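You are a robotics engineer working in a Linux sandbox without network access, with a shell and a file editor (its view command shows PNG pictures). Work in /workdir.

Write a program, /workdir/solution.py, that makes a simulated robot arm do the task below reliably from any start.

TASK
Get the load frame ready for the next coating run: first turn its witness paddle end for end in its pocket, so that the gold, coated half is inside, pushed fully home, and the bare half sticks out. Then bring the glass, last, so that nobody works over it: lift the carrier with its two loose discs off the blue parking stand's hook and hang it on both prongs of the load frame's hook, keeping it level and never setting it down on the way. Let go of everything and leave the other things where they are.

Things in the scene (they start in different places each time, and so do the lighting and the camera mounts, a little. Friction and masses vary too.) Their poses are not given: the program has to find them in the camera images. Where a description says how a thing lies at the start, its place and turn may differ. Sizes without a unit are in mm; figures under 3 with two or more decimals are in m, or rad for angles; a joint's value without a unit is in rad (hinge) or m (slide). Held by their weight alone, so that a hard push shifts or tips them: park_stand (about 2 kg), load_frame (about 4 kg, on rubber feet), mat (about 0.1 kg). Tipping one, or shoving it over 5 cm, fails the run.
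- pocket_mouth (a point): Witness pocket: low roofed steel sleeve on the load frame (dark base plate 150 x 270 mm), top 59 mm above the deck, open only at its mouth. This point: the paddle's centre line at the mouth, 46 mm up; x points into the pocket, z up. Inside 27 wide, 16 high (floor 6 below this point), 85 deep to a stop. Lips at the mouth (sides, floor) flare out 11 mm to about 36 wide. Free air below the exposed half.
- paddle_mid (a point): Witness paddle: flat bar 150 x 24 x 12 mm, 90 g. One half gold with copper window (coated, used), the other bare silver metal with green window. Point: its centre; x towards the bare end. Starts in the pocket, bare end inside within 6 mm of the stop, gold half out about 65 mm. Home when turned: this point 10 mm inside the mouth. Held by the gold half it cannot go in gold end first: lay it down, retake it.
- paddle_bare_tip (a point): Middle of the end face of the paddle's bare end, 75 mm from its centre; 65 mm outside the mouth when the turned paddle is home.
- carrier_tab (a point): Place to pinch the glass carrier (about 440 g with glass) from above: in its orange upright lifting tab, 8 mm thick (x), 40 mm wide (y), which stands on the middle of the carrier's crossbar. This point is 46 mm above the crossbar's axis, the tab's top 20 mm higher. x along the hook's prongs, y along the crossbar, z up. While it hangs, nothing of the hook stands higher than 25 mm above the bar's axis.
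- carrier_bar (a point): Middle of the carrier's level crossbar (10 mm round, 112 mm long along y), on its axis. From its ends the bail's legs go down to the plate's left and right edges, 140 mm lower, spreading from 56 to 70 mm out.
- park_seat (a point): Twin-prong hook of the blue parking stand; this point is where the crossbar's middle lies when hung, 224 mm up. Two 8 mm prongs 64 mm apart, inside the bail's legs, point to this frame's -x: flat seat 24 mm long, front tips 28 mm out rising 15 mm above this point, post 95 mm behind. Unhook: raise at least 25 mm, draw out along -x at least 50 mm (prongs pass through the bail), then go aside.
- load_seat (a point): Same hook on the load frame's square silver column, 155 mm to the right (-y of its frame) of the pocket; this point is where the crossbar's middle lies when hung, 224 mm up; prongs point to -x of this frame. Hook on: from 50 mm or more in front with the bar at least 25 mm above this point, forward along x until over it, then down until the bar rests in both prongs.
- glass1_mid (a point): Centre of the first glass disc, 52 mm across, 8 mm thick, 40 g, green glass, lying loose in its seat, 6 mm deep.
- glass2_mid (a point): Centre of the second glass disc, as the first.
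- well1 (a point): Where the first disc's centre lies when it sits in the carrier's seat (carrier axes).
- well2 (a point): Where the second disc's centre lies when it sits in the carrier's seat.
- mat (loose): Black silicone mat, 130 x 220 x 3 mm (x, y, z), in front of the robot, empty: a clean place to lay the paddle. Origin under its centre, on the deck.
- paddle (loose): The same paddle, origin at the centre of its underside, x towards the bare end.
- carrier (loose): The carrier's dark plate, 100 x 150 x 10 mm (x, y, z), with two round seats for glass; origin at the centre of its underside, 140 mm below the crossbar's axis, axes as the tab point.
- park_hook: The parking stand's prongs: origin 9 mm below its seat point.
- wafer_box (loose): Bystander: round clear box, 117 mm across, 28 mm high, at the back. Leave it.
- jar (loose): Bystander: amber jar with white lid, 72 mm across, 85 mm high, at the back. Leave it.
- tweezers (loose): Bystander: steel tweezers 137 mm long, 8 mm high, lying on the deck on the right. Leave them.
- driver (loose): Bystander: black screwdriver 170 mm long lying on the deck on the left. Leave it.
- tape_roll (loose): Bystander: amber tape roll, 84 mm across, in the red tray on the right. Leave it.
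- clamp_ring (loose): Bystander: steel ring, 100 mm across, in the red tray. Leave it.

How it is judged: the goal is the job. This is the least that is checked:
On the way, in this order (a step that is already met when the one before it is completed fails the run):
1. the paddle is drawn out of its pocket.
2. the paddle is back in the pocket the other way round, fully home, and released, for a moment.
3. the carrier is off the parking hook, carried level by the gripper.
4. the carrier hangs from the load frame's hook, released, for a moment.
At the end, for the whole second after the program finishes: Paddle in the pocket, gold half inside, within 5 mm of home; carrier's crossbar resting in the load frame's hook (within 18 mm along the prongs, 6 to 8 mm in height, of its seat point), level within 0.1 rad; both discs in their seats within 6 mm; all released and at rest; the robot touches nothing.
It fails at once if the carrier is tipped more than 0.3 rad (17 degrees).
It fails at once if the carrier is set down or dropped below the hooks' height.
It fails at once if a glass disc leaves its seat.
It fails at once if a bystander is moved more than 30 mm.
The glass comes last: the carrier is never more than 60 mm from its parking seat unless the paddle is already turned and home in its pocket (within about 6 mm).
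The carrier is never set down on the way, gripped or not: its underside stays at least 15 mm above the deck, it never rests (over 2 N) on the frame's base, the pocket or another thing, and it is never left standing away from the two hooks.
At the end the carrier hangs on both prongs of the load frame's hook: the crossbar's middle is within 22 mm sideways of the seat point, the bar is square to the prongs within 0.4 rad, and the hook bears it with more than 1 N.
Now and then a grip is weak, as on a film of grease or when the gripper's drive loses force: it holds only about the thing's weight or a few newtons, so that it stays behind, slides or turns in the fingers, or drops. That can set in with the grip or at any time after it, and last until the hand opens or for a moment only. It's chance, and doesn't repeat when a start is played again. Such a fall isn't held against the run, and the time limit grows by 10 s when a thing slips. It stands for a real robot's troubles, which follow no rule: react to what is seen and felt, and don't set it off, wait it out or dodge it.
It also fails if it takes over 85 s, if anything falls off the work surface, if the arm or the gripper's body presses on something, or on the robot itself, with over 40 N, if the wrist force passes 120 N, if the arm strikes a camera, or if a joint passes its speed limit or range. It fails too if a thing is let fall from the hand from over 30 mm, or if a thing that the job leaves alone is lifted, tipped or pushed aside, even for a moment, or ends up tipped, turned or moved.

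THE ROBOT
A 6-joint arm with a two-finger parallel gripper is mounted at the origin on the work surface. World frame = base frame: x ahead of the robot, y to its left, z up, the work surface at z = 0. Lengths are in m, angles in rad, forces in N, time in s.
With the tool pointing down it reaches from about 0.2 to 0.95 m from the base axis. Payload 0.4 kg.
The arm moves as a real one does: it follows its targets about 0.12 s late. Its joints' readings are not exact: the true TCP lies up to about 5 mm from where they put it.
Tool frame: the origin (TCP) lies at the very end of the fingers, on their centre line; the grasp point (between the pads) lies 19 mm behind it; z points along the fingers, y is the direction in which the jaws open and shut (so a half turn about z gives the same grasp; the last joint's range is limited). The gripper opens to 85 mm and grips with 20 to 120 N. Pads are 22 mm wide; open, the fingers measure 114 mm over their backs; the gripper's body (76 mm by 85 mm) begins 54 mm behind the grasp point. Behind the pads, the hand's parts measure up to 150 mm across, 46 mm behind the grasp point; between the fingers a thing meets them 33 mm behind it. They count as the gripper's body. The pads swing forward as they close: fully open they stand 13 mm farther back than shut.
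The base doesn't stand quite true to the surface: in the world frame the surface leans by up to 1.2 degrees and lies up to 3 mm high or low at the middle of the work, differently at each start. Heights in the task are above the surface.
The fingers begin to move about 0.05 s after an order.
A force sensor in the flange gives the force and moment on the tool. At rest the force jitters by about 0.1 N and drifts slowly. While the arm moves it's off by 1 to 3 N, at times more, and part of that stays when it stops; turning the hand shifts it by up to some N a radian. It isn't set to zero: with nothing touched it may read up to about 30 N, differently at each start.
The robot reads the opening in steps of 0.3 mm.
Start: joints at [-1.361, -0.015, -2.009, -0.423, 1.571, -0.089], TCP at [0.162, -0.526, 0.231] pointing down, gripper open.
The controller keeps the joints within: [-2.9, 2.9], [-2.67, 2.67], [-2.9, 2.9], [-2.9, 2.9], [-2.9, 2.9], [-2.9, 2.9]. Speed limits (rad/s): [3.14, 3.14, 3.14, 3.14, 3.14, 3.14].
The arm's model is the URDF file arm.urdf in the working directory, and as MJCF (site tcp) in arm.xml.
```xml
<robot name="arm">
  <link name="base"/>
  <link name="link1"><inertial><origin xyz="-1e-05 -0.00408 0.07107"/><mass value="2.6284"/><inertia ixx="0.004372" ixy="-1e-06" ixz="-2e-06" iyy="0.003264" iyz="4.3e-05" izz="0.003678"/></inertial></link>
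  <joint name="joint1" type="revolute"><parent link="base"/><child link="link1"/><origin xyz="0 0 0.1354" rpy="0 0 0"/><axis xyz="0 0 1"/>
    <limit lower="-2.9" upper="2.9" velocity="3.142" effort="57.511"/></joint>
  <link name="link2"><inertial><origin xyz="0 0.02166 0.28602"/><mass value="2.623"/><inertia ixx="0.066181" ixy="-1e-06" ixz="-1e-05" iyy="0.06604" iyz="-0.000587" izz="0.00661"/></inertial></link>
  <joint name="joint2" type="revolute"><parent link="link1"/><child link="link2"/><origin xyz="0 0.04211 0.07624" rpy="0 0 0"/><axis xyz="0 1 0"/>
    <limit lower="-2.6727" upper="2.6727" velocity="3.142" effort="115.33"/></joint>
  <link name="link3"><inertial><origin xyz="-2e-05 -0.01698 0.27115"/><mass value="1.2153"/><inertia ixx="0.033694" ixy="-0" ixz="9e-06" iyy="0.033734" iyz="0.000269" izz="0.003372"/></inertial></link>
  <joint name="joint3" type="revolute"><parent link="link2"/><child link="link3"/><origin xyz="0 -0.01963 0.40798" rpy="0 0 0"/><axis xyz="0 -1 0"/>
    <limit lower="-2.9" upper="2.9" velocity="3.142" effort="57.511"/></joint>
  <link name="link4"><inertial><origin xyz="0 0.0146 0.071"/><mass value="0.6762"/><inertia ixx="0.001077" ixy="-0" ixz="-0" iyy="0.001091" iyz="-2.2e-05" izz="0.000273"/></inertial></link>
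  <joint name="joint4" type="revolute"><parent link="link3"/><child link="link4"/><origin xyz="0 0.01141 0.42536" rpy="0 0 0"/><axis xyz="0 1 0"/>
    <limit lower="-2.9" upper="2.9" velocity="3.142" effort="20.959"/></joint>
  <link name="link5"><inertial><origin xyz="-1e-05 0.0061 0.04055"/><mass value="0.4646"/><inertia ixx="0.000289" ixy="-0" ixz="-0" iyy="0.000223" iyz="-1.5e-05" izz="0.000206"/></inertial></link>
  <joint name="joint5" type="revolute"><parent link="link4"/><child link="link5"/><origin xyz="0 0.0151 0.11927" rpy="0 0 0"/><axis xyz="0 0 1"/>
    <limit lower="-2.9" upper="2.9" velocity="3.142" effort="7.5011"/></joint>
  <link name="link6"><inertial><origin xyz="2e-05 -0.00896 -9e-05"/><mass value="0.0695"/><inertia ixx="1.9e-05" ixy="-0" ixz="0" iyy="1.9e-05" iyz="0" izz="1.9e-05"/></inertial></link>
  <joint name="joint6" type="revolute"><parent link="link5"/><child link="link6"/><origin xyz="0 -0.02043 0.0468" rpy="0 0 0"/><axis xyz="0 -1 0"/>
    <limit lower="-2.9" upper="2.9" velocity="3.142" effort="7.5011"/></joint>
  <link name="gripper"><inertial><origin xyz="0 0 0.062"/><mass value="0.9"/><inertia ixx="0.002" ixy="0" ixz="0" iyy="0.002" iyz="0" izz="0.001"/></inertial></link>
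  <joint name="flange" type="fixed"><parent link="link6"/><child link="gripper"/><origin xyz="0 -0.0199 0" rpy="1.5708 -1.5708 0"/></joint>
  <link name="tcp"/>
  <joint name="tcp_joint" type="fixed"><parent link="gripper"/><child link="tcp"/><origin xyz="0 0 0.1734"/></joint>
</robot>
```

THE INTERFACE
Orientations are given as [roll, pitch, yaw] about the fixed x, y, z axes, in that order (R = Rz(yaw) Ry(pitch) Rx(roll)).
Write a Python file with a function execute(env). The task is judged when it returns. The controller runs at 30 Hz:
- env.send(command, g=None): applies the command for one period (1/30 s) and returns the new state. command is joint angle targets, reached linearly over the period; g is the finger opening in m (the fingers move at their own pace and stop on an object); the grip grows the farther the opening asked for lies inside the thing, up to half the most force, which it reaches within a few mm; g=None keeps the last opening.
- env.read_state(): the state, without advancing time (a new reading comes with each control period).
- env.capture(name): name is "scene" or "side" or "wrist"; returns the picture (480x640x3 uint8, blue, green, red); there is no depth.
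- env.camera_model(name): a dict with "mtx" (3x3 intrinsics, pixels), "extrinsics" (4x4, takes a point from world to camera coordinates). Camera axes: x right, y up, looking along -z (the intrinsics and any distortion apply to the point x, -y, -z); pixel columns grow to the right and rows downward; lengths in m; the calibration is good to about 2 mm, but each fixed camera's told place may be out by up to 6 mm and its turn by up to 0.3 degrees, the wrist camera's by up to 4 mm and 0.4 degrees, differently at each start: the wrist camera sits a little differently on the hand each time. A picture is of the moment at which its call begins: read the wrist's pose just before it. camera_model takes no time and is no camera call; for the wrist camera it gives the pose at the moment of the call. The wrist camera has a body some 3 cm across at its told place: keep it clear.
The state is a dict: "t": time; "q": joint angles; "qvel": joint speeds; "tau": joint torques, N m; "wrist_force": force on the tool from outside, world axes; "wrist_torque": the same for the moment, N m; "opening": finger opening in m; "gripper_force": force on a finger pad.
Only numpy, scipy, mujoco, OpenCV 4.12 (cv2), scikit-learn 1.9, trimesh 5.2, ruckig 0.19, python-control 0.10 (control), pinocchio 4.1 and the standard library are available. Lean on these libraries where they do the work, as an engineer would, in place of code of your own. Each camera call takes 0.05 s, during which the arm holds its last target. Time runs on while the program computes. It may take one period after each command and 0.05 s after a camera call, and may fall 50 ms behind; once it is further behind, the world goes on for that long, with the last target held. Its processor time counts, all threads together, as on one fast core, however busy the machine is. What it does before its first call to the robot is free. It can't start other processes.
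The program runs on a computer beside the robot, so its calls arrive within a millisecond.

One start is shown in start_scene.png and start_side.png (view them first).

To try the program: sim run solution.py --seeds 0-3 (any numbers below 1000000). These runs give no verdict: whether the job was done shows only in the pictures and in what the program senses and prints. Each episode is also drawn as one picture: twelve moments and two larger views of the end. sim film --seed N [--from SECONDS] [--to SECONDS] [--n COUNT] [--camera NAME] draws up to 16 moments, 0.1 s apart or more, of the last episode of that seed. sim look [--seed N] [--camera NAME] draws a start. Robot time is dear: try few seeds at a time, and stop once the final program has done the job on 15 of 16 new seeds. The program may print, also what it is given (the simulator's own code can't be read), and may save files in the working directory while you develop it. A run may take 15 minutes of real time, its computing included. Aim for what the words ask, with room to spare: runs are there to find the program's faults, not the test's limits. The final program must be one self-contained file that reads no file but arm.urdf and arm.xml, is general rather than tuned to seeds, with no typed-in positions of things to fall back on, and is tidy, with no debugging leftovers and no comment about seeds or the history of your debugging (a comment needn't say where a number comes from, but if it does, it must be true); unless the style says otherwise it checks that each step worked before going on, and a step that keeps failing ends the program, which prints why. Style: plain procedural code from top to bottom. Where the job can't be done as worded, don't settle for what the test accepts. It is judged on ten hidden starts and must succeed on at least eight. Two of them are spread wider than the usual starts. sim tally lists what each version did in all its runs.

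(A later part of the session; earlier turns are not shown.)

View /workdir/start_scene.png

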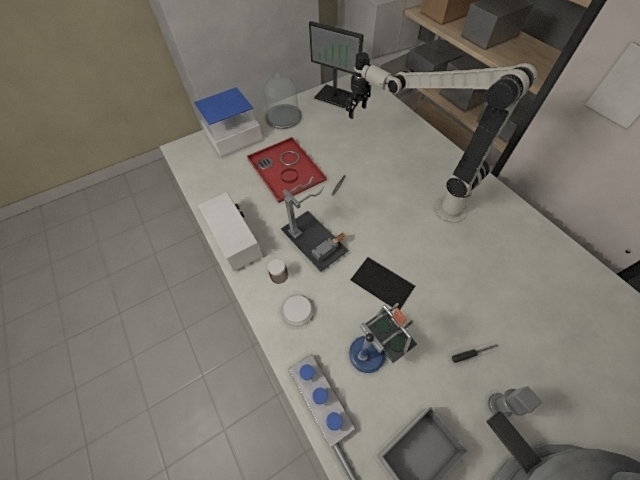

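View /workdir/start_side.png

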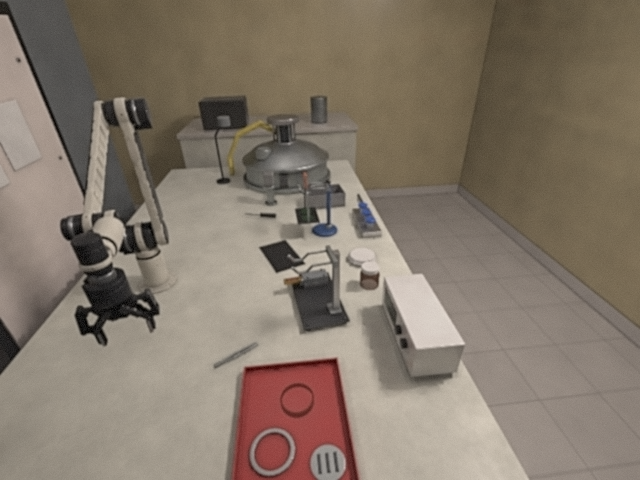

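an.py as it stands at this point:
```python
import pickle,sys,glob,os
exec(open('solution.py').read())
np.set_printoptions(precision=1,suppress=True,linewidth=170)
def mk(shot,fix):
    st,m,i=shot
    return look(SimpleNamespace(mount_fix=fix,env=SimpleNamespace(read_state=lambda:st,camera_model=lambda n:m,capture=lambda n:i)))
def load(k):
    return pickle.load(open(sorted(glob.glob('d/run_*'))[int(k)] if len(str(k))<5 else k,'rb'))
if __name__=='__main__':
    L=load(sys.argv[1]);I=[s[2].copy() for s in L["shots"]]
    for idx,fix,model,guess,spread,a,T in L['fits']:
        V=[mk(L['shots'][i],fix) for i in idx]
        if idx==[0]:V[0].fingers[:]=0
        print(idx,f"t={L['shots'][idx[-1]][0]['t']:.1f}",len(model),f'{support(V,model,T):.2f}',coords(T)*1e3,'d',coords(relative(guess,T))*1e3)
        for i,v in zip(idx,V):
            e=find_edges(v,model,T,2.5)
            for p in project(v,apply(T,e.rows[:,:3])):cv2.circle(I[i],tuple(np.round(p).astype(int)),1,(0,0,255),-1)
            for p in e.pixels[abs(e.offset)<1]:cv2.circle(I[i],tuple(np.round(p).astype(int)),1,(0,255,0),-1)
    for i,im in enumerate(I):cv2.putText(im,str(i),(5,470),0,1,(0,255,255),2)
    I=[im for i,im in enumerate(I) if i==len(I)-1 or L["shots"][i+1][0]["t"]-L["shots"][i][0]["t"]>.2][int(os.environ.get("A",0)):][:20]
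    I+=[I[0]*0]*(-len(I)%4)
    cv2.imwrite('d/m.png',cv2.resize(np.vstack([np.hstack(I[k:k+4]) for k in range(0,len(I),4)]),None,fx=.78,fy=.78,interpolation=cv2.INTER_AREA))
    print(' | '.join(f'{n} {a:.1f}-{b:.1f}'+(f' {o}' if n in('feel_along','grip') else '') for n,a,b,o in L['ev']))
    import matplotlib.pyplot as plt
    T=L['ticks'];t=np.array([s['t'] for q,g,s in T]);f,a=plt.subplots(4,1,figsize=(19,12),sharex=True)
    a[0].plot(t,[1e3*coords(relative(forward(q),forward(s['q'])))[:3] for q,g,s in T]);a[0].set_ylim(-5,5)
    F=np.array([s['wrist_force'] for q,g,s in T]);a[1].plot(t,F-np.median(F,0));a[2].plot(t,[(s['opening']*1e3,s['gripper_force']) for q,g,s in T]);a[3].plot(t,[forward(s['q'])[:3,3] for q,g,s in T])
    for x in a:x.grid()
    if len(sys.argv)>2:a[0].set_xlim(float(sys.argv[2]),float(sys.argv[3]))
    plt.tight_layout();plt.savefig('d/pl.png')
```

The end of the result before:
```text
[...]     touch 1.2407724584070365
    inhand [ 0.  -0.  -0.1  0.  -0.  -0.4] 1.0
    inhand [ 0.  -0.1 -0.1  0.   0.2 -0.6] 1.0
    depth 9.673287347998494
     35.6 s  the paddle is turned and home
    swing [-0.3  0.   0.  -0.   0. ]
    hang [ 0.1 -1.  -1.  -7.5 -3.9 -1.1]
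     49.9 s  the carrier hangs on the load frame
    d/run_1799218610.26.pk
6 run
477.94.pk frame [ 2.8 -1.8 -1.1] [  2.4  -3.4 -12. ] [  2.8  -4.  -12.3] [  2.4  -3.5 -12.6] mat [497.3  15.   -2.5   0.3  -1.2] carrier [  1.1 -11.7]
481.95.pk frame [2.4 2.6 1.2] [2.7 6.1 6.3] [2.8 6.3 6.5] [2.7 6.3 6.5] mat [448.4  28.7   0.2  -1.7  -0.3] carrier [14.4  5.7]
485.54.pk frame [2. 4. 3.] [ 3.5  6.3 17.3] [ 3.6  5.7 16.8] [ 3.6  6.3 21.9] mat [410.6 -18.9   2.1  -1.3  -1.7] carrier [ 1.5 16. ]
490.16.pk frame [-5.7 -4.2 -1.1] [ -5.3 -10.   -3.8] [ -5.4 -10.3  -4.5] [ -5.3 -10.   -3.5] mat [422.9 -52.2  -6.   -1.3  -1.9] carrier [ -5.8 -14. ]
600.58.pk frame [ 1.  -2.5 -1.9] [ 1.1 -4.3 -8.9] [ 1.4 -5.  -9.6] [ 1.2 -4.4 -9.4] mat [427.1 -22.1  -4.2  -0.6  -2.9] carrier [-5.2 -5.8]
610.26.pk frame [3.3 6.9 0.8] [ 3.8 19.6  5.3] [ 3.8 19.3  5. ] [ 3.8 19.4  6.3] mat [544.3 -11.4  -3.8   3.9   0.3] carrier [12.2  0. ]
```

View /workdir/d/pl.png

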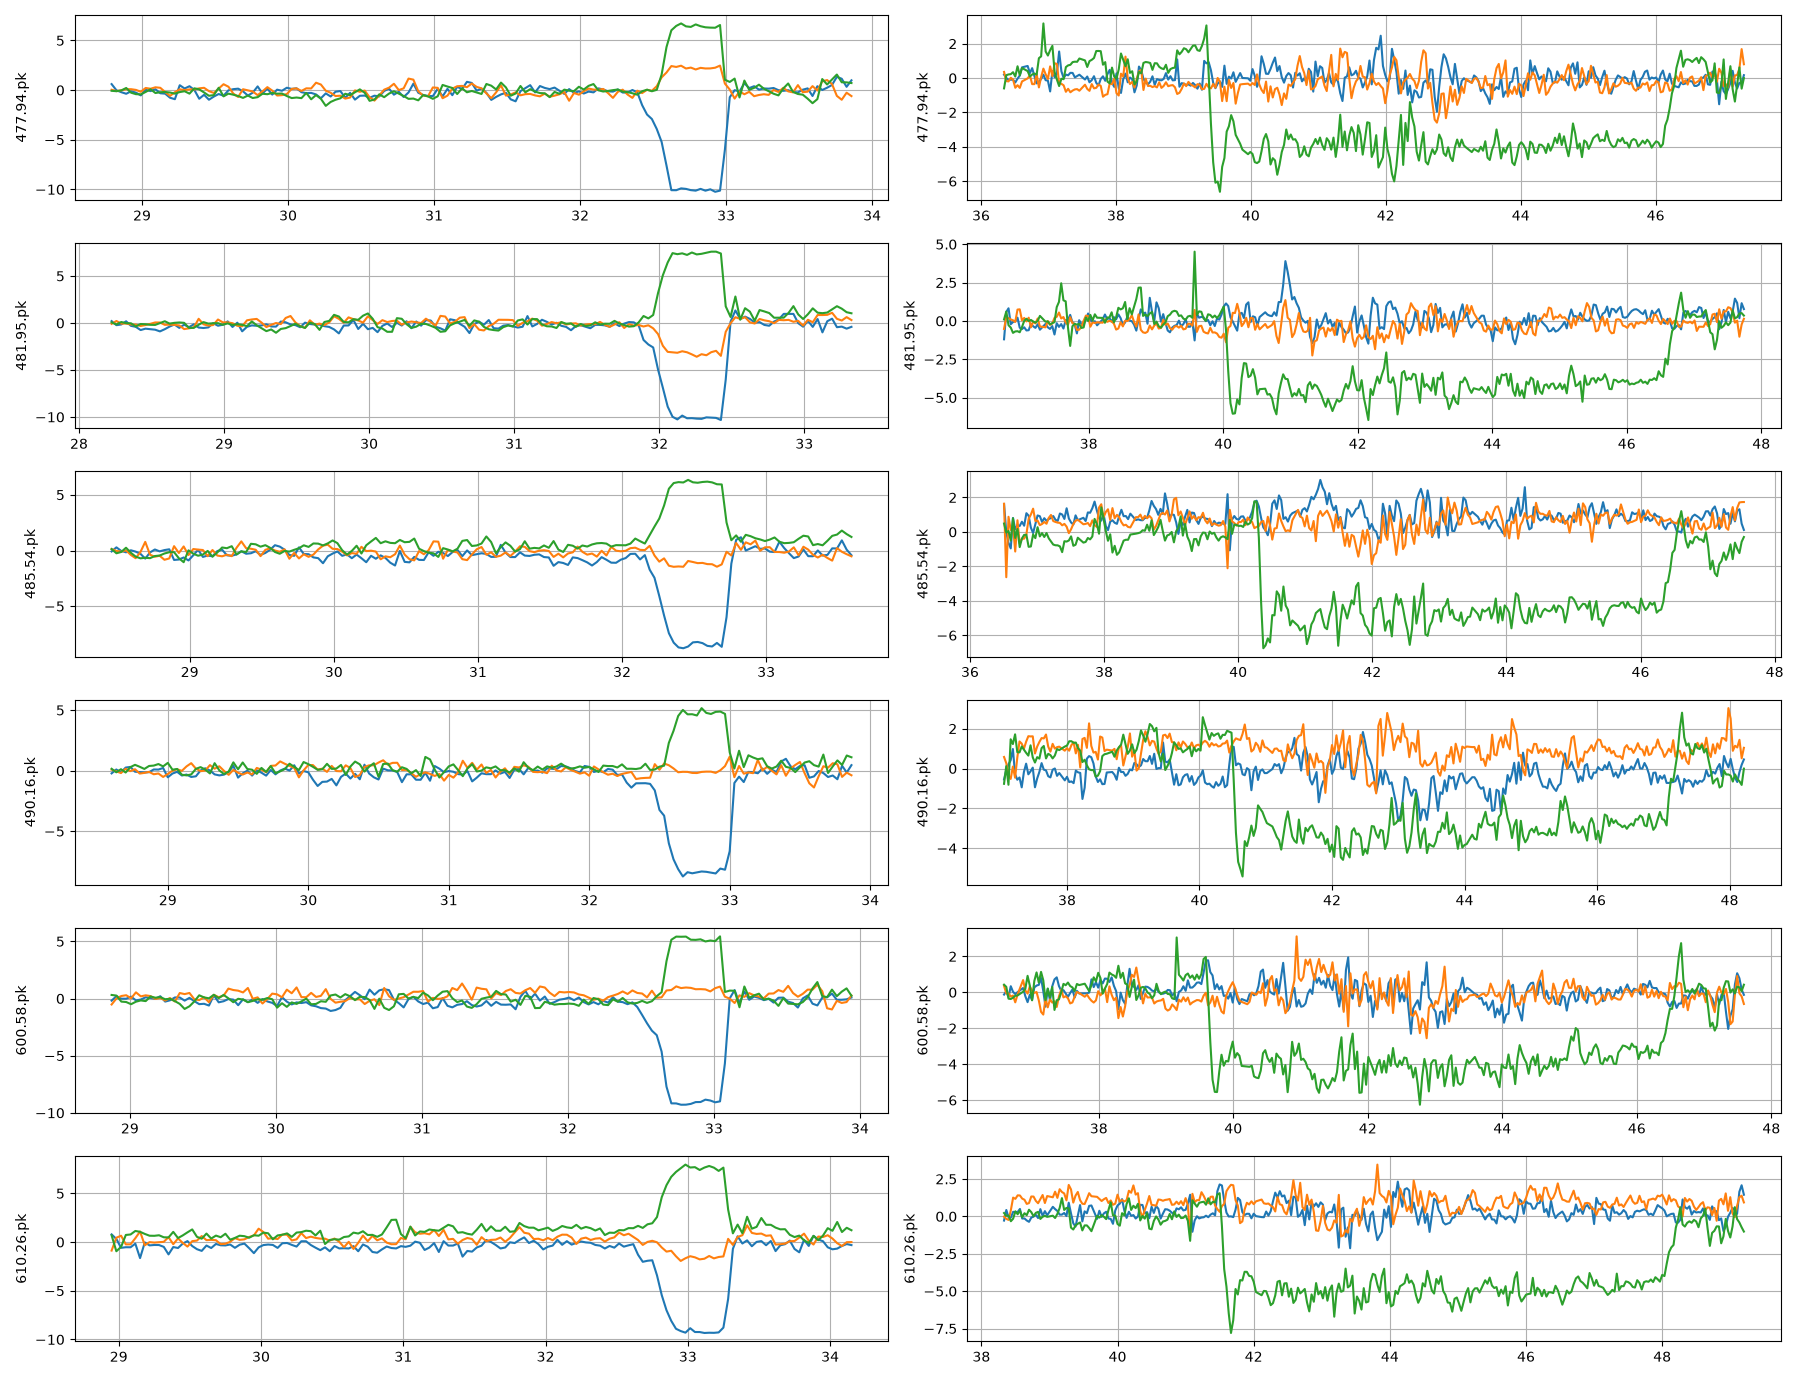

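```bash
cd /workdir; mkdir -p d/old2; mv d/run_* d/old2/; mk(){ cat > inj_$1.py <<E
exec(open('dev.py').read())
T0=[None];N=[0];_f=$2
def $2(r,*a,**k):
    N[0]+=1
    if N[0]==$3:T0[0]=r.state['t']+$4
    return _f(r,*a,**k)
_s=W.send
def send(s,q,g=None):
    t=s.e.read_state()['t']
    if T0[0] and T0[0]<t<T0[0]+$5:g=$6
    return _s(s,q,g)
W.send=send
E
}
mk a free_paddle 1 1.7 .3 .028; mk b bring_paddle 2 1.3 .3 .028; mk c free_paddle 1 0.9 3 .028; mk d push_home 1 2.2 2.2 .028; mk e carry 1 0.25 .5 .012; mk f carry 1 2.2 .4 .012
i=16; for k in a b c d e f; do echo == $k; sim run inj_$k.py --seeds $i | grep -v -e drawn -e inhand -e swing; i=$((i+1)); done
```

```text
== a
seed 16: ran (60.53 s, 0.57 s of it while the program computed)
  peaks (forces smoothed over 0.04 s; joint_speed as a share of its limit): {'wrist_N': 20.73, 'joint_speed': 0.62}
  printed:
      4.5 s  found the load frame, the carrier and the mat
    depth 5.957763739997013
     12.0 s  the paddle slipped
    depth -7.346516674874848
     15.9 s  the paddle is not where it was expected
    depth -93.20346025915177
    touch -2.853369161257845
     28.4 s  the paddle lies on the mat
    depth -130.2737898860108
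    touch -1.7247095709723022
    depth 9.553630865314911
     45.5 s  the paddle is turned and home
    hang [ 0.4 -1.6 -1.5 -0.1 -4.6 -1.8]
     59.2 s  the carrier hangs on the load frame
    d/run_1799218767.05.pk
1 run
== b
seed 17: ran (68.43 s, 0.88 s of it while the program computed)
  peaks (forces smoothed over 0.04 s; joint_speed as a share of its limit): {'wrist_N': 24.7, 'joint_speed': 0.62}
  printed:
      4.5 s  found the load frame, the carrier and the mat
    depth 3.6110080220311813
     12.2 s  the paddle's tip has moved 6 mm in the hand
     18.4 s  the paddle lies on the mat
    depth -44.099335304841446
    touch -0.40351866375864903
     26.4 s  the paddle slipped
    depth -124.14264994020697
    touch -0.03115910938553297
    depth 9.425175662172492
     45.1 s  the paddle is turned and home
     51.7 s  the carrier slipped while being lifted
    hang [  -4.2 -569.1   -2.3   10.3   -8.3 -395.7]
    hang [ 1.1 -1.4 -1.3  7.4 -7.8  1.5]
     67.1 s  the carrier hangs on the load frame
    d/run_1799218934.20.pk
1 run
== c
seed 18: ran (65.82 s, 0.9 s of it while the program computed)
  peaks (forces smoothed over 0.04 s; joint_speed as a share of its limit): {'wrist_N': 12.0, 'joint_speed': 0.61}
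  printed:
      4.5 s  found the load frame, the carrier and the mat
    depth 6.997553164531434
     13.1 s  the paddle slipped
    depth -20.244333346371658
     28.4 s  the paddle lies on the mat
    depth -66.17722504694635
    touch 1.5726584012064095
    depth 9.651335475791779
     44.7 s  the paddle is turned and home
     49.2 s  the carrier slipped while being lifted
    hang [ 111.9  602.    -1.2    1.2   -0.6 -227.3]
    hang [ 0.8 -1.9 -1.7 -1.4 -6.2 -2.3]
     64.5 s  the carrier hangs on the load frame
    d/run_1799219109.40.pk
1 run
== d
seed 19: ran (57.78 s, 0.47 s of it while the program computed)
  peaks (forces smoothed over 0.04 s; joint_speed as a share of its limit): {'wrist_N': 16.82, 'joint_speed': 0.61}
  printed:
      4.5 s  found the load frame, the carrier and the mat
    depth 7.2413976187802875
     18.4 s  the paddle lies on the mat
    depth -146.75988724252525
    touch 0.7616788233413925
    depth -18.0037983204554
    depth 9.867326099853857
     42.2 s  the paddle is turned and home
    hang [ 0.2 -3.2 -3.7 19.4  2.8 -4.9]
     56.4 s  the carrier hangs on the load frame
    d/run_1799219248.93.pk
1 run
== e
seed 20: ran (58.34 s, 0.57 s of it while the program computed)
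  peaks (forces smoothed over 0.04 s; joint_speed as a share of its limit): {'wrist_N': 18.49, 'joint_speed': 0.62}
  printed:
      4.5 s  found the load frame, the carrier and the mat
    depth 5.564133129170479
     18.2 s  the paddle lies on the mat
    depth -92.80295283517104
    touch 1.1733269726469875
    depth 9.662213264657549
     35.1 s  the paddle is turned and home
     40.2 s  the carrier slipped while being lifted
    hang [ 196.   481.1   -1.    -5.2   -4.8 -114.1]
    hang [ 0.2 -2.2 -0.6 -3.2 -6.4  0.2]
     57.0 s  the carrier hangs on the load frame
    d/run_1799219393.79.pk
1 run
== f
seed 21: ran (50.4 s, 1.17 s of it while the program computed)
  peaks (forces smoothed over 0.04 s; joint_speed as a share of its limit): {'wrist_N': 17.77, 'joint_speed': 0.62}
  printed:
      4.5 s  found the load frame, the carrier and the mat
    depth 8.78351924117704
     18.6 s  the paddle lies on the mat
    depth -171.03095552290165
    touch 0.5803178132168796
    depth 9.52531369708398
     35.4 s  the paddle is turned and home
     43.5 s  the carrier was lost on the way
     48.6 s  stopped: cannot find the carrier with its discs
    d/run_1799219519.49.pk
1 run
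```

```bash
cd /workdir; A=12 python an.py d/run_1799219519.49.pk 38 48| tail -8; cp d/m.png d/m4.png; A=4 python an.py d/run_1799218767.05.pk 8 30 | sed -n 12,50p; cat > t5.py <<'E'
exec(open('an.py').read().split('if __name__')[0])
import matplotlib.pyplot as plt
f,ax=plt.subplots(3,3,figsize=(18,10))
for n,(fn,t0,t1) in enumerate((('d/run_1799218934.20.pk',49.5,55),('d/run_1799219109.40.pk',47.5,53),('d/run_1799219248.93.pk',46,54))):
    L=load(fn);T=[x for x in L['ticks'] if t0<x[2]['t']<t1];t=[s['t'] for q,g,s in T];F=np.array([s['wrist_force'] for q,g,s in T])
    ax[n,0].plot(t,F-F[0]);ax[n,1].plot(t,[(s['opening']*1e3,s['gripper_force']) for q,g,s in T]);ax[n,2].plot(t,[forward(s['q'])[2,3] for q,g,s in T])
    for f in L['fits']:
        if len(f[2])==532 and t0<L['shots'][f[0][0]][0]['t']<t1:s=L['shots'][f[0][0]][0];print(n,round(s['t'],1),coords(relative(forward(s['q']),f[-1]))*1e3)
plt.tight_layout();plt.savefig('d/pl.png')
E
python t5.py
```

View /workdir/d/m4.png

View /workdir/d/m.png

View /workdir/d/pl.png

```text
[13] t=35.4 308 0.29 [ 684.1  211.8   44.1  -13.3   17.4 -158.2] d [-0.5  1.  -0.5 -0.2 -2.9 -0.2]
[13] t=35.4 112 1.00 [ 684.2  211.9   44.3   13.2  -18.2 2984.5] d [ 0.5 -1.1 -0.3  0.1  2.1  1. ]
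[14] t=38.2 532 0.76 [ 630.3 -273.8  226.1   -7.3   11.9  -91.6] d [-2.1  3.3 -2.1  0.3  1.1 -2. ]
[15] t=39.1 532 0.74 [ 629.9 -274.6  226.8   -3.    11.4  -91.9] d [-0.3 -0.8  0.7  4.3 -0.4 -0.3]
[16] t=41.5 532 0.77 [ 630.7 -272.8  265.8  -15.    21.9  -91.7] d [ 0.9  2.   5.1 -3.7  0.5 -0.1]
[17, 18, 19] t=48.6 532 0.17 [ 791.  -313.6  226.4   -0.1   -0.2 -113.1] d [ 5.6  2.4  2.4 -0.1 -0.2 61.5]
[17, 18, 19] t=48.6 532 0.15 [ 820.8 -346.5  137.5    0.    -0.3 -142.1] d [ 1.  -1.4 -2.5  0.  -0.3 32.4]
move 0.0-2.1 | move 2.1-3.3 | move 3.3-4.5 | move 4.5-6.9 | move 6.9-8.4 | move 8.4-9.3 | grip 9.3-9.9 True | move 10.0-10.3 | feel_along 10.3-12.4 False | still_held 12.4-12.4 | move 12.4-15.3 | still_held 15.3-15.3 | move 15.3-16.0 | feel_along 16.1-17.4 True | relax 17.4-17.7 | move 17.9-18.6 | let_go 17.7-18.6 | move 18.6-21.1 | move 21.1-22.0 | feel_along 22.1-23.0 True | move 23.0-24.1 | grip 24.1-24.7 True | move 24.7-25.5 | still_held 25.5-25.5 | move 25.5-28.2 | still_held 28.2-28.2 | move 28.2-29.3 | feel_along 29.4-30.5 False | feel_along 30.5-32.0 False | feel_along 32.0-33.0 True | relax 33.0-33.4 | move 33.6-34.3 | let_go 33.4-34.3 | move 34.3-35.4 | move 35.4-38.2 | move 38.2-39.1 | move 39.1-40.2 | grip 40.2-40.7 True | move 40.7-41.5 | carrier_in_hand 41.5-41.5 | move 41.5-43.5 | move 43.7-44.6 | let_go 43.5-44.6 | move 44.6-46.2 | move 46.2-47.4 | move 47.4-48.6
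[6] t=9.6 112 1.00 [ 574.5 -111.7   50.4  -10.4    3.8  129.8] d [0.2 0.  0.  0.  0.  1.5]
[6] t=9.6 112 1.00 [ 575.3 -111.7   52.2  -10.4  -11.5  130.1] d [  0.8  -0.1   1.8   0.1 -15.3   0.2]
[7] t=14.4 308 0.24 [ 525.8 -117.6   44.7  -13.1 -123.4  154.1] d [ 1.   0.7 -0.  -0.3  0.2 15.5]
[7] t=14.4 112 0.93 [  560.9  -113.8    49.3    10.8    54.8 -3006.4] d [-0.6  0.4 -0.3  0.1  0.3 -2.4]
[7] t=14.4 420 0.92 [ 477.1 -125.    14.4  -11.2   -4.7  146.4] d [  0.3   0.    1.8  -0.4 -10.    5.1]
[7] t=14.4 420 0.55 [  387.7  -137.8    13.     11.4    -4.9 -3001.9] d [ 0.   0.1  0.   0.6  0.4 -1.5]
[8] t=15.9 446 0.95 [ 568.  -113.     3.9  -11.2    4.2  137.1] d [-0.  -0.  -0.1 -0.3 -1.   0.1]
[8] t=15.9 112 0.37 [  560.9  -113.6    49.5    11.6    54.8 -2996.9] d [-0.   0.2 -0.   0.   0.   6.9]
[9] t=17.1 308 0.23 [ 529.8 -117.    45.6  -13.1 -110.   153.5] d [ 1.2  0.8 -0.  -0.3 -0.2 15. ]
[9] t=17.1 112 0.83 [  564.1  -113.3    49.5    11.2    53.3 -3005.4] d [ 0.1  0.4 -0.2  0.1  1.2 -1.5]
[9] t=17.1 420 0.91 [ 475.6 -125.    12.1  -11.4  -23.1  145.7] d [ -0.4  -0.5  -0.2  -0.3 -27.4  -8. ]
[9] t=17.1 420 0.59 [  388.1  -137.7    13.4    11.7    20.8 -3001.6] d [ -1.1  -0.3   0.7   0.5  25.  -13.6]
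[10] t=18.7 420 0.88 [ 477.4 -125.    21.4  -11.  -145.6  141.6] d [   2.    -0.3    9.2    0.4 -122.4   -5.5]
[11] t=22.2 172 0.98 [ 478.  -125.1   22.4  -11.1 -146.2  139.9] d [ 0.9 -0.1  3.6  0.   0.  -1.9]
[11] t=22.2 172 0.98 [ 477.9 -125.1   22.2  -11.1 -140.4  140.3] d [-0.   0.  -0.2  0.1  5.8  0.5]
[12] t=22.9 115 0.99 [ 478.1 -125.2   47.6  -11.4 -145.7  139.7] d [-0.  -0.  -0.1  0.   1.   0.3]
[13] t=25.5 115 0.99 [  408.9    81.     45.6    -4.8    -0.8 -1330. ] d [-0.2  0.1 -0.7 -0.  11.   1.5]
[14] t=30.9 420 0.98 [  409.     83.5    11.4    -6.5    -4.5 -1326.6] d [-1.  -0.3 -2.5 -1.1  6.2  1.2]
[14] t=30.9 420 0.71 [  409.1    83.8    13.8    -5.4   -10.6 -1326.3] d [-0.3  0.2 -0.  -0.   0.   0.2]
[15] t=34.6 172 0.92 [  409.     83.9    12.4    -4.7   -10.7 -1322.8] d [ 0.  -0.1 -0.  -0.   0.   0.1]
[15] t=34.6 172 1.00 [  409.1    83.8    12.1    -4.8    -1.7 -1323.2] d [ 0.  -0.  -0.2 -0.1  9.  -0.4]
[16] t=35.4 113 1.00 [  409.2    83.     45.     -5.2   -14.5 -1326.6] d [ 0.   0.  -0.1 -0.  -1.5 -0.1]
[17] t=38.2 113 0.90 [  443.2  -129.7    52.5    11.4    -8.5 -3006.2] d [-0.   0.1 -0.1  0.  -4.7 -0.2]
[18] t=45.5 446 0.93 [ 567.6 -113.     3.9  -10.8    5.7  135.1] d [-0.4  0.  -0.1  0.3  1.5 -2. ]
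[18] t=45.5 308 0.53 [ 577.4 -111.4   49.8  -10.8    4.4  136.5] d [-0.3 -0.2 -0.1  0.  -1.4  1.4]
[18] t=45.5 112 1.00 [  577.3  -111.4    49.7    10.9    -4.1 -3006.1] d [ 0.4  0.2 -0.2  0.   1.6  0.4]
[19] t=47.4 532 0.70 [535.9 299.9 223.   -7.    3.1 223. ] d [ 1.2 -0.3 -0.6 -2.  -1.   3.2]
[20] t=48.3 532 0.69 [536.  299.2 223.7  -1.7   2.9 223.2] d [-0.1 -0.7  0.6  5.3 -0.2  0.2]
[21] t=50.7 532 0.77 [536.2 300.8 262.3 -13.6   9.7 220.9] d [ 0.8  1.9  4.8 -3.1  2.6 -1.5]
[22] t=54.3 532 0.62 [ 485.4 -277.4  269.9   -9.6    7.   134. ] d [ 0.1 -0.   0.   0.5  1.   0.7]
[23] t=58.6 532 0.67 [ 561.4 -269.4  228.7  -10.    -0.4  133.8] d [ 0.5 -1.6 -1.1  0.9 -6.1 -1.3]
[24] t=58.7 532 0.71 [ 561.3 -269.6  228.2   -8.2    1.   132.4] d [-0.1 -0.2 -0.4  1.7  1.3 -1.5]
[25] t=58.9 532 0.66 [ 561.3 -269.5  228.   -10.     1.2  132.9] d [-0.1  0.2 -0.2 -1.8  0.2  0.6]
[26] t=59.0 532 0.68 [ 561.3 -269.2  228.4  -11.6    1.1  133.5] d [ 0.1  0.2  0.4 -1.6 -0.   0.6]
[27] t=59.2 532 0.66 [ 561.3 -269.4  228.3  -11.     1.1  133.3] d [-0.  -0.2 -0.1  0.6  0.  -0.2]
move 0.0-2.1 | move 2.1-3.3 | move 3.3-4.5 | move 4.5-6.8 | move 6.8-8.1 | move 8.1-9.0 | grip 9.0-9.6 True | move 9.7-10.0 | feel_along 10.0-11.8 False | still_held 12.0-12.0 | feel_along 12.2-12.2 False | move 12.5-13.2 | let_go 12.2-13.2 | move 13.2-14.4 | move 14.4-15.9 | move 15.9-17.1 | move 17.1-18.7 | move 18.7-19.7 | feel_along 19.8-20.9 True | move 20.9-21.6 | grip 21.6-22.2 True | move 22.2-22.9 | still_held 22.9-22.9 | move 22.9-25.5 | still_held 25.5-25.5 | move 25.5-26.2 | feel_along 26.3-27.2 True | relax 27.2-27.5 | move 27.7-28.4 | let_go 27.5-28.4 | move 28.4-30.9 | move 30.9-31.8 | feel_along 31.9-33.0 True | move 33.0-34.1 | grip 34.1-34.6 True | move 34.6-35.4 | still_held 35.4-35.4 | move 35.4-38.2 | still_held 38.2-38.2 | move 38.2-39.1 | feel_along 39.3-40.3 False | feel_along 40.3-41.9 False | feel_along 41.9-42.8 True | relax 42.8-43.2 | move 43.4-44.1 | let_go 43.2-44.1 | move 44.1-45.5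 | move 45.5-47.4 | move 47.4-48.3 | move 48.3-49.4 | grip 49.4-50.0 True | move 50.0-50.7 | carrier_in_hand 50.7-50.7 | move 50.7-54.3 | carrier_in_hand 54.3-54.3 | move 54.3-55.5 | feel_along 55.6-56.4 False | feel_along 56.4-57.5 True | move 57.7-58.6 | let_go 57.5-58.6
0 51.7 [    2.2    -0.7   -29.1     2.6     1.6 -1574.2]
0 54.6 [   -1.1    -1.7  -100.      9.4   -11.  -1578.4]
0 54.8 [   -1.2    -2.   -100.8     9.1   -10.3 -1578.8]
0 54.9 [   -1.1    -1.9  -101.3     9.3    -8.8 -1577.7]
1 49.2 [    0.8    -0.4   -24.2    -4.      4.4 -1573.3]
1 50.3 [    1.1    -0.4   -16.4    -3.3     3.9 -1573.1]
1 51.5 [   -0.2     1.    -88.2     0.8    -1.  -1578. ]
1 51.6 [   -0.1     0.7   -89.1     2.4    -2.  -1576.5]
1 51.8 [   -0.1     0.8   -89.5     2.3    -1.6 -1576.9]
1 51.9 [   -0.2     0.9   -89.9     2.2    -1.1 -1577.4]
1 52.0 [   -0.1     1.    -89.8     1.3    -0.8 -1576.7]
1 52.7 [   -1.1     2.2  -125.3     2.5     1.9 -1570.5]
2 47.1 [    1.2    -0.7   -24.2    -2.5     5.9 -1574.6]
2 50.7 [    1.2    -0.7   -24.     -2.9     6.8 -1574.6]
```

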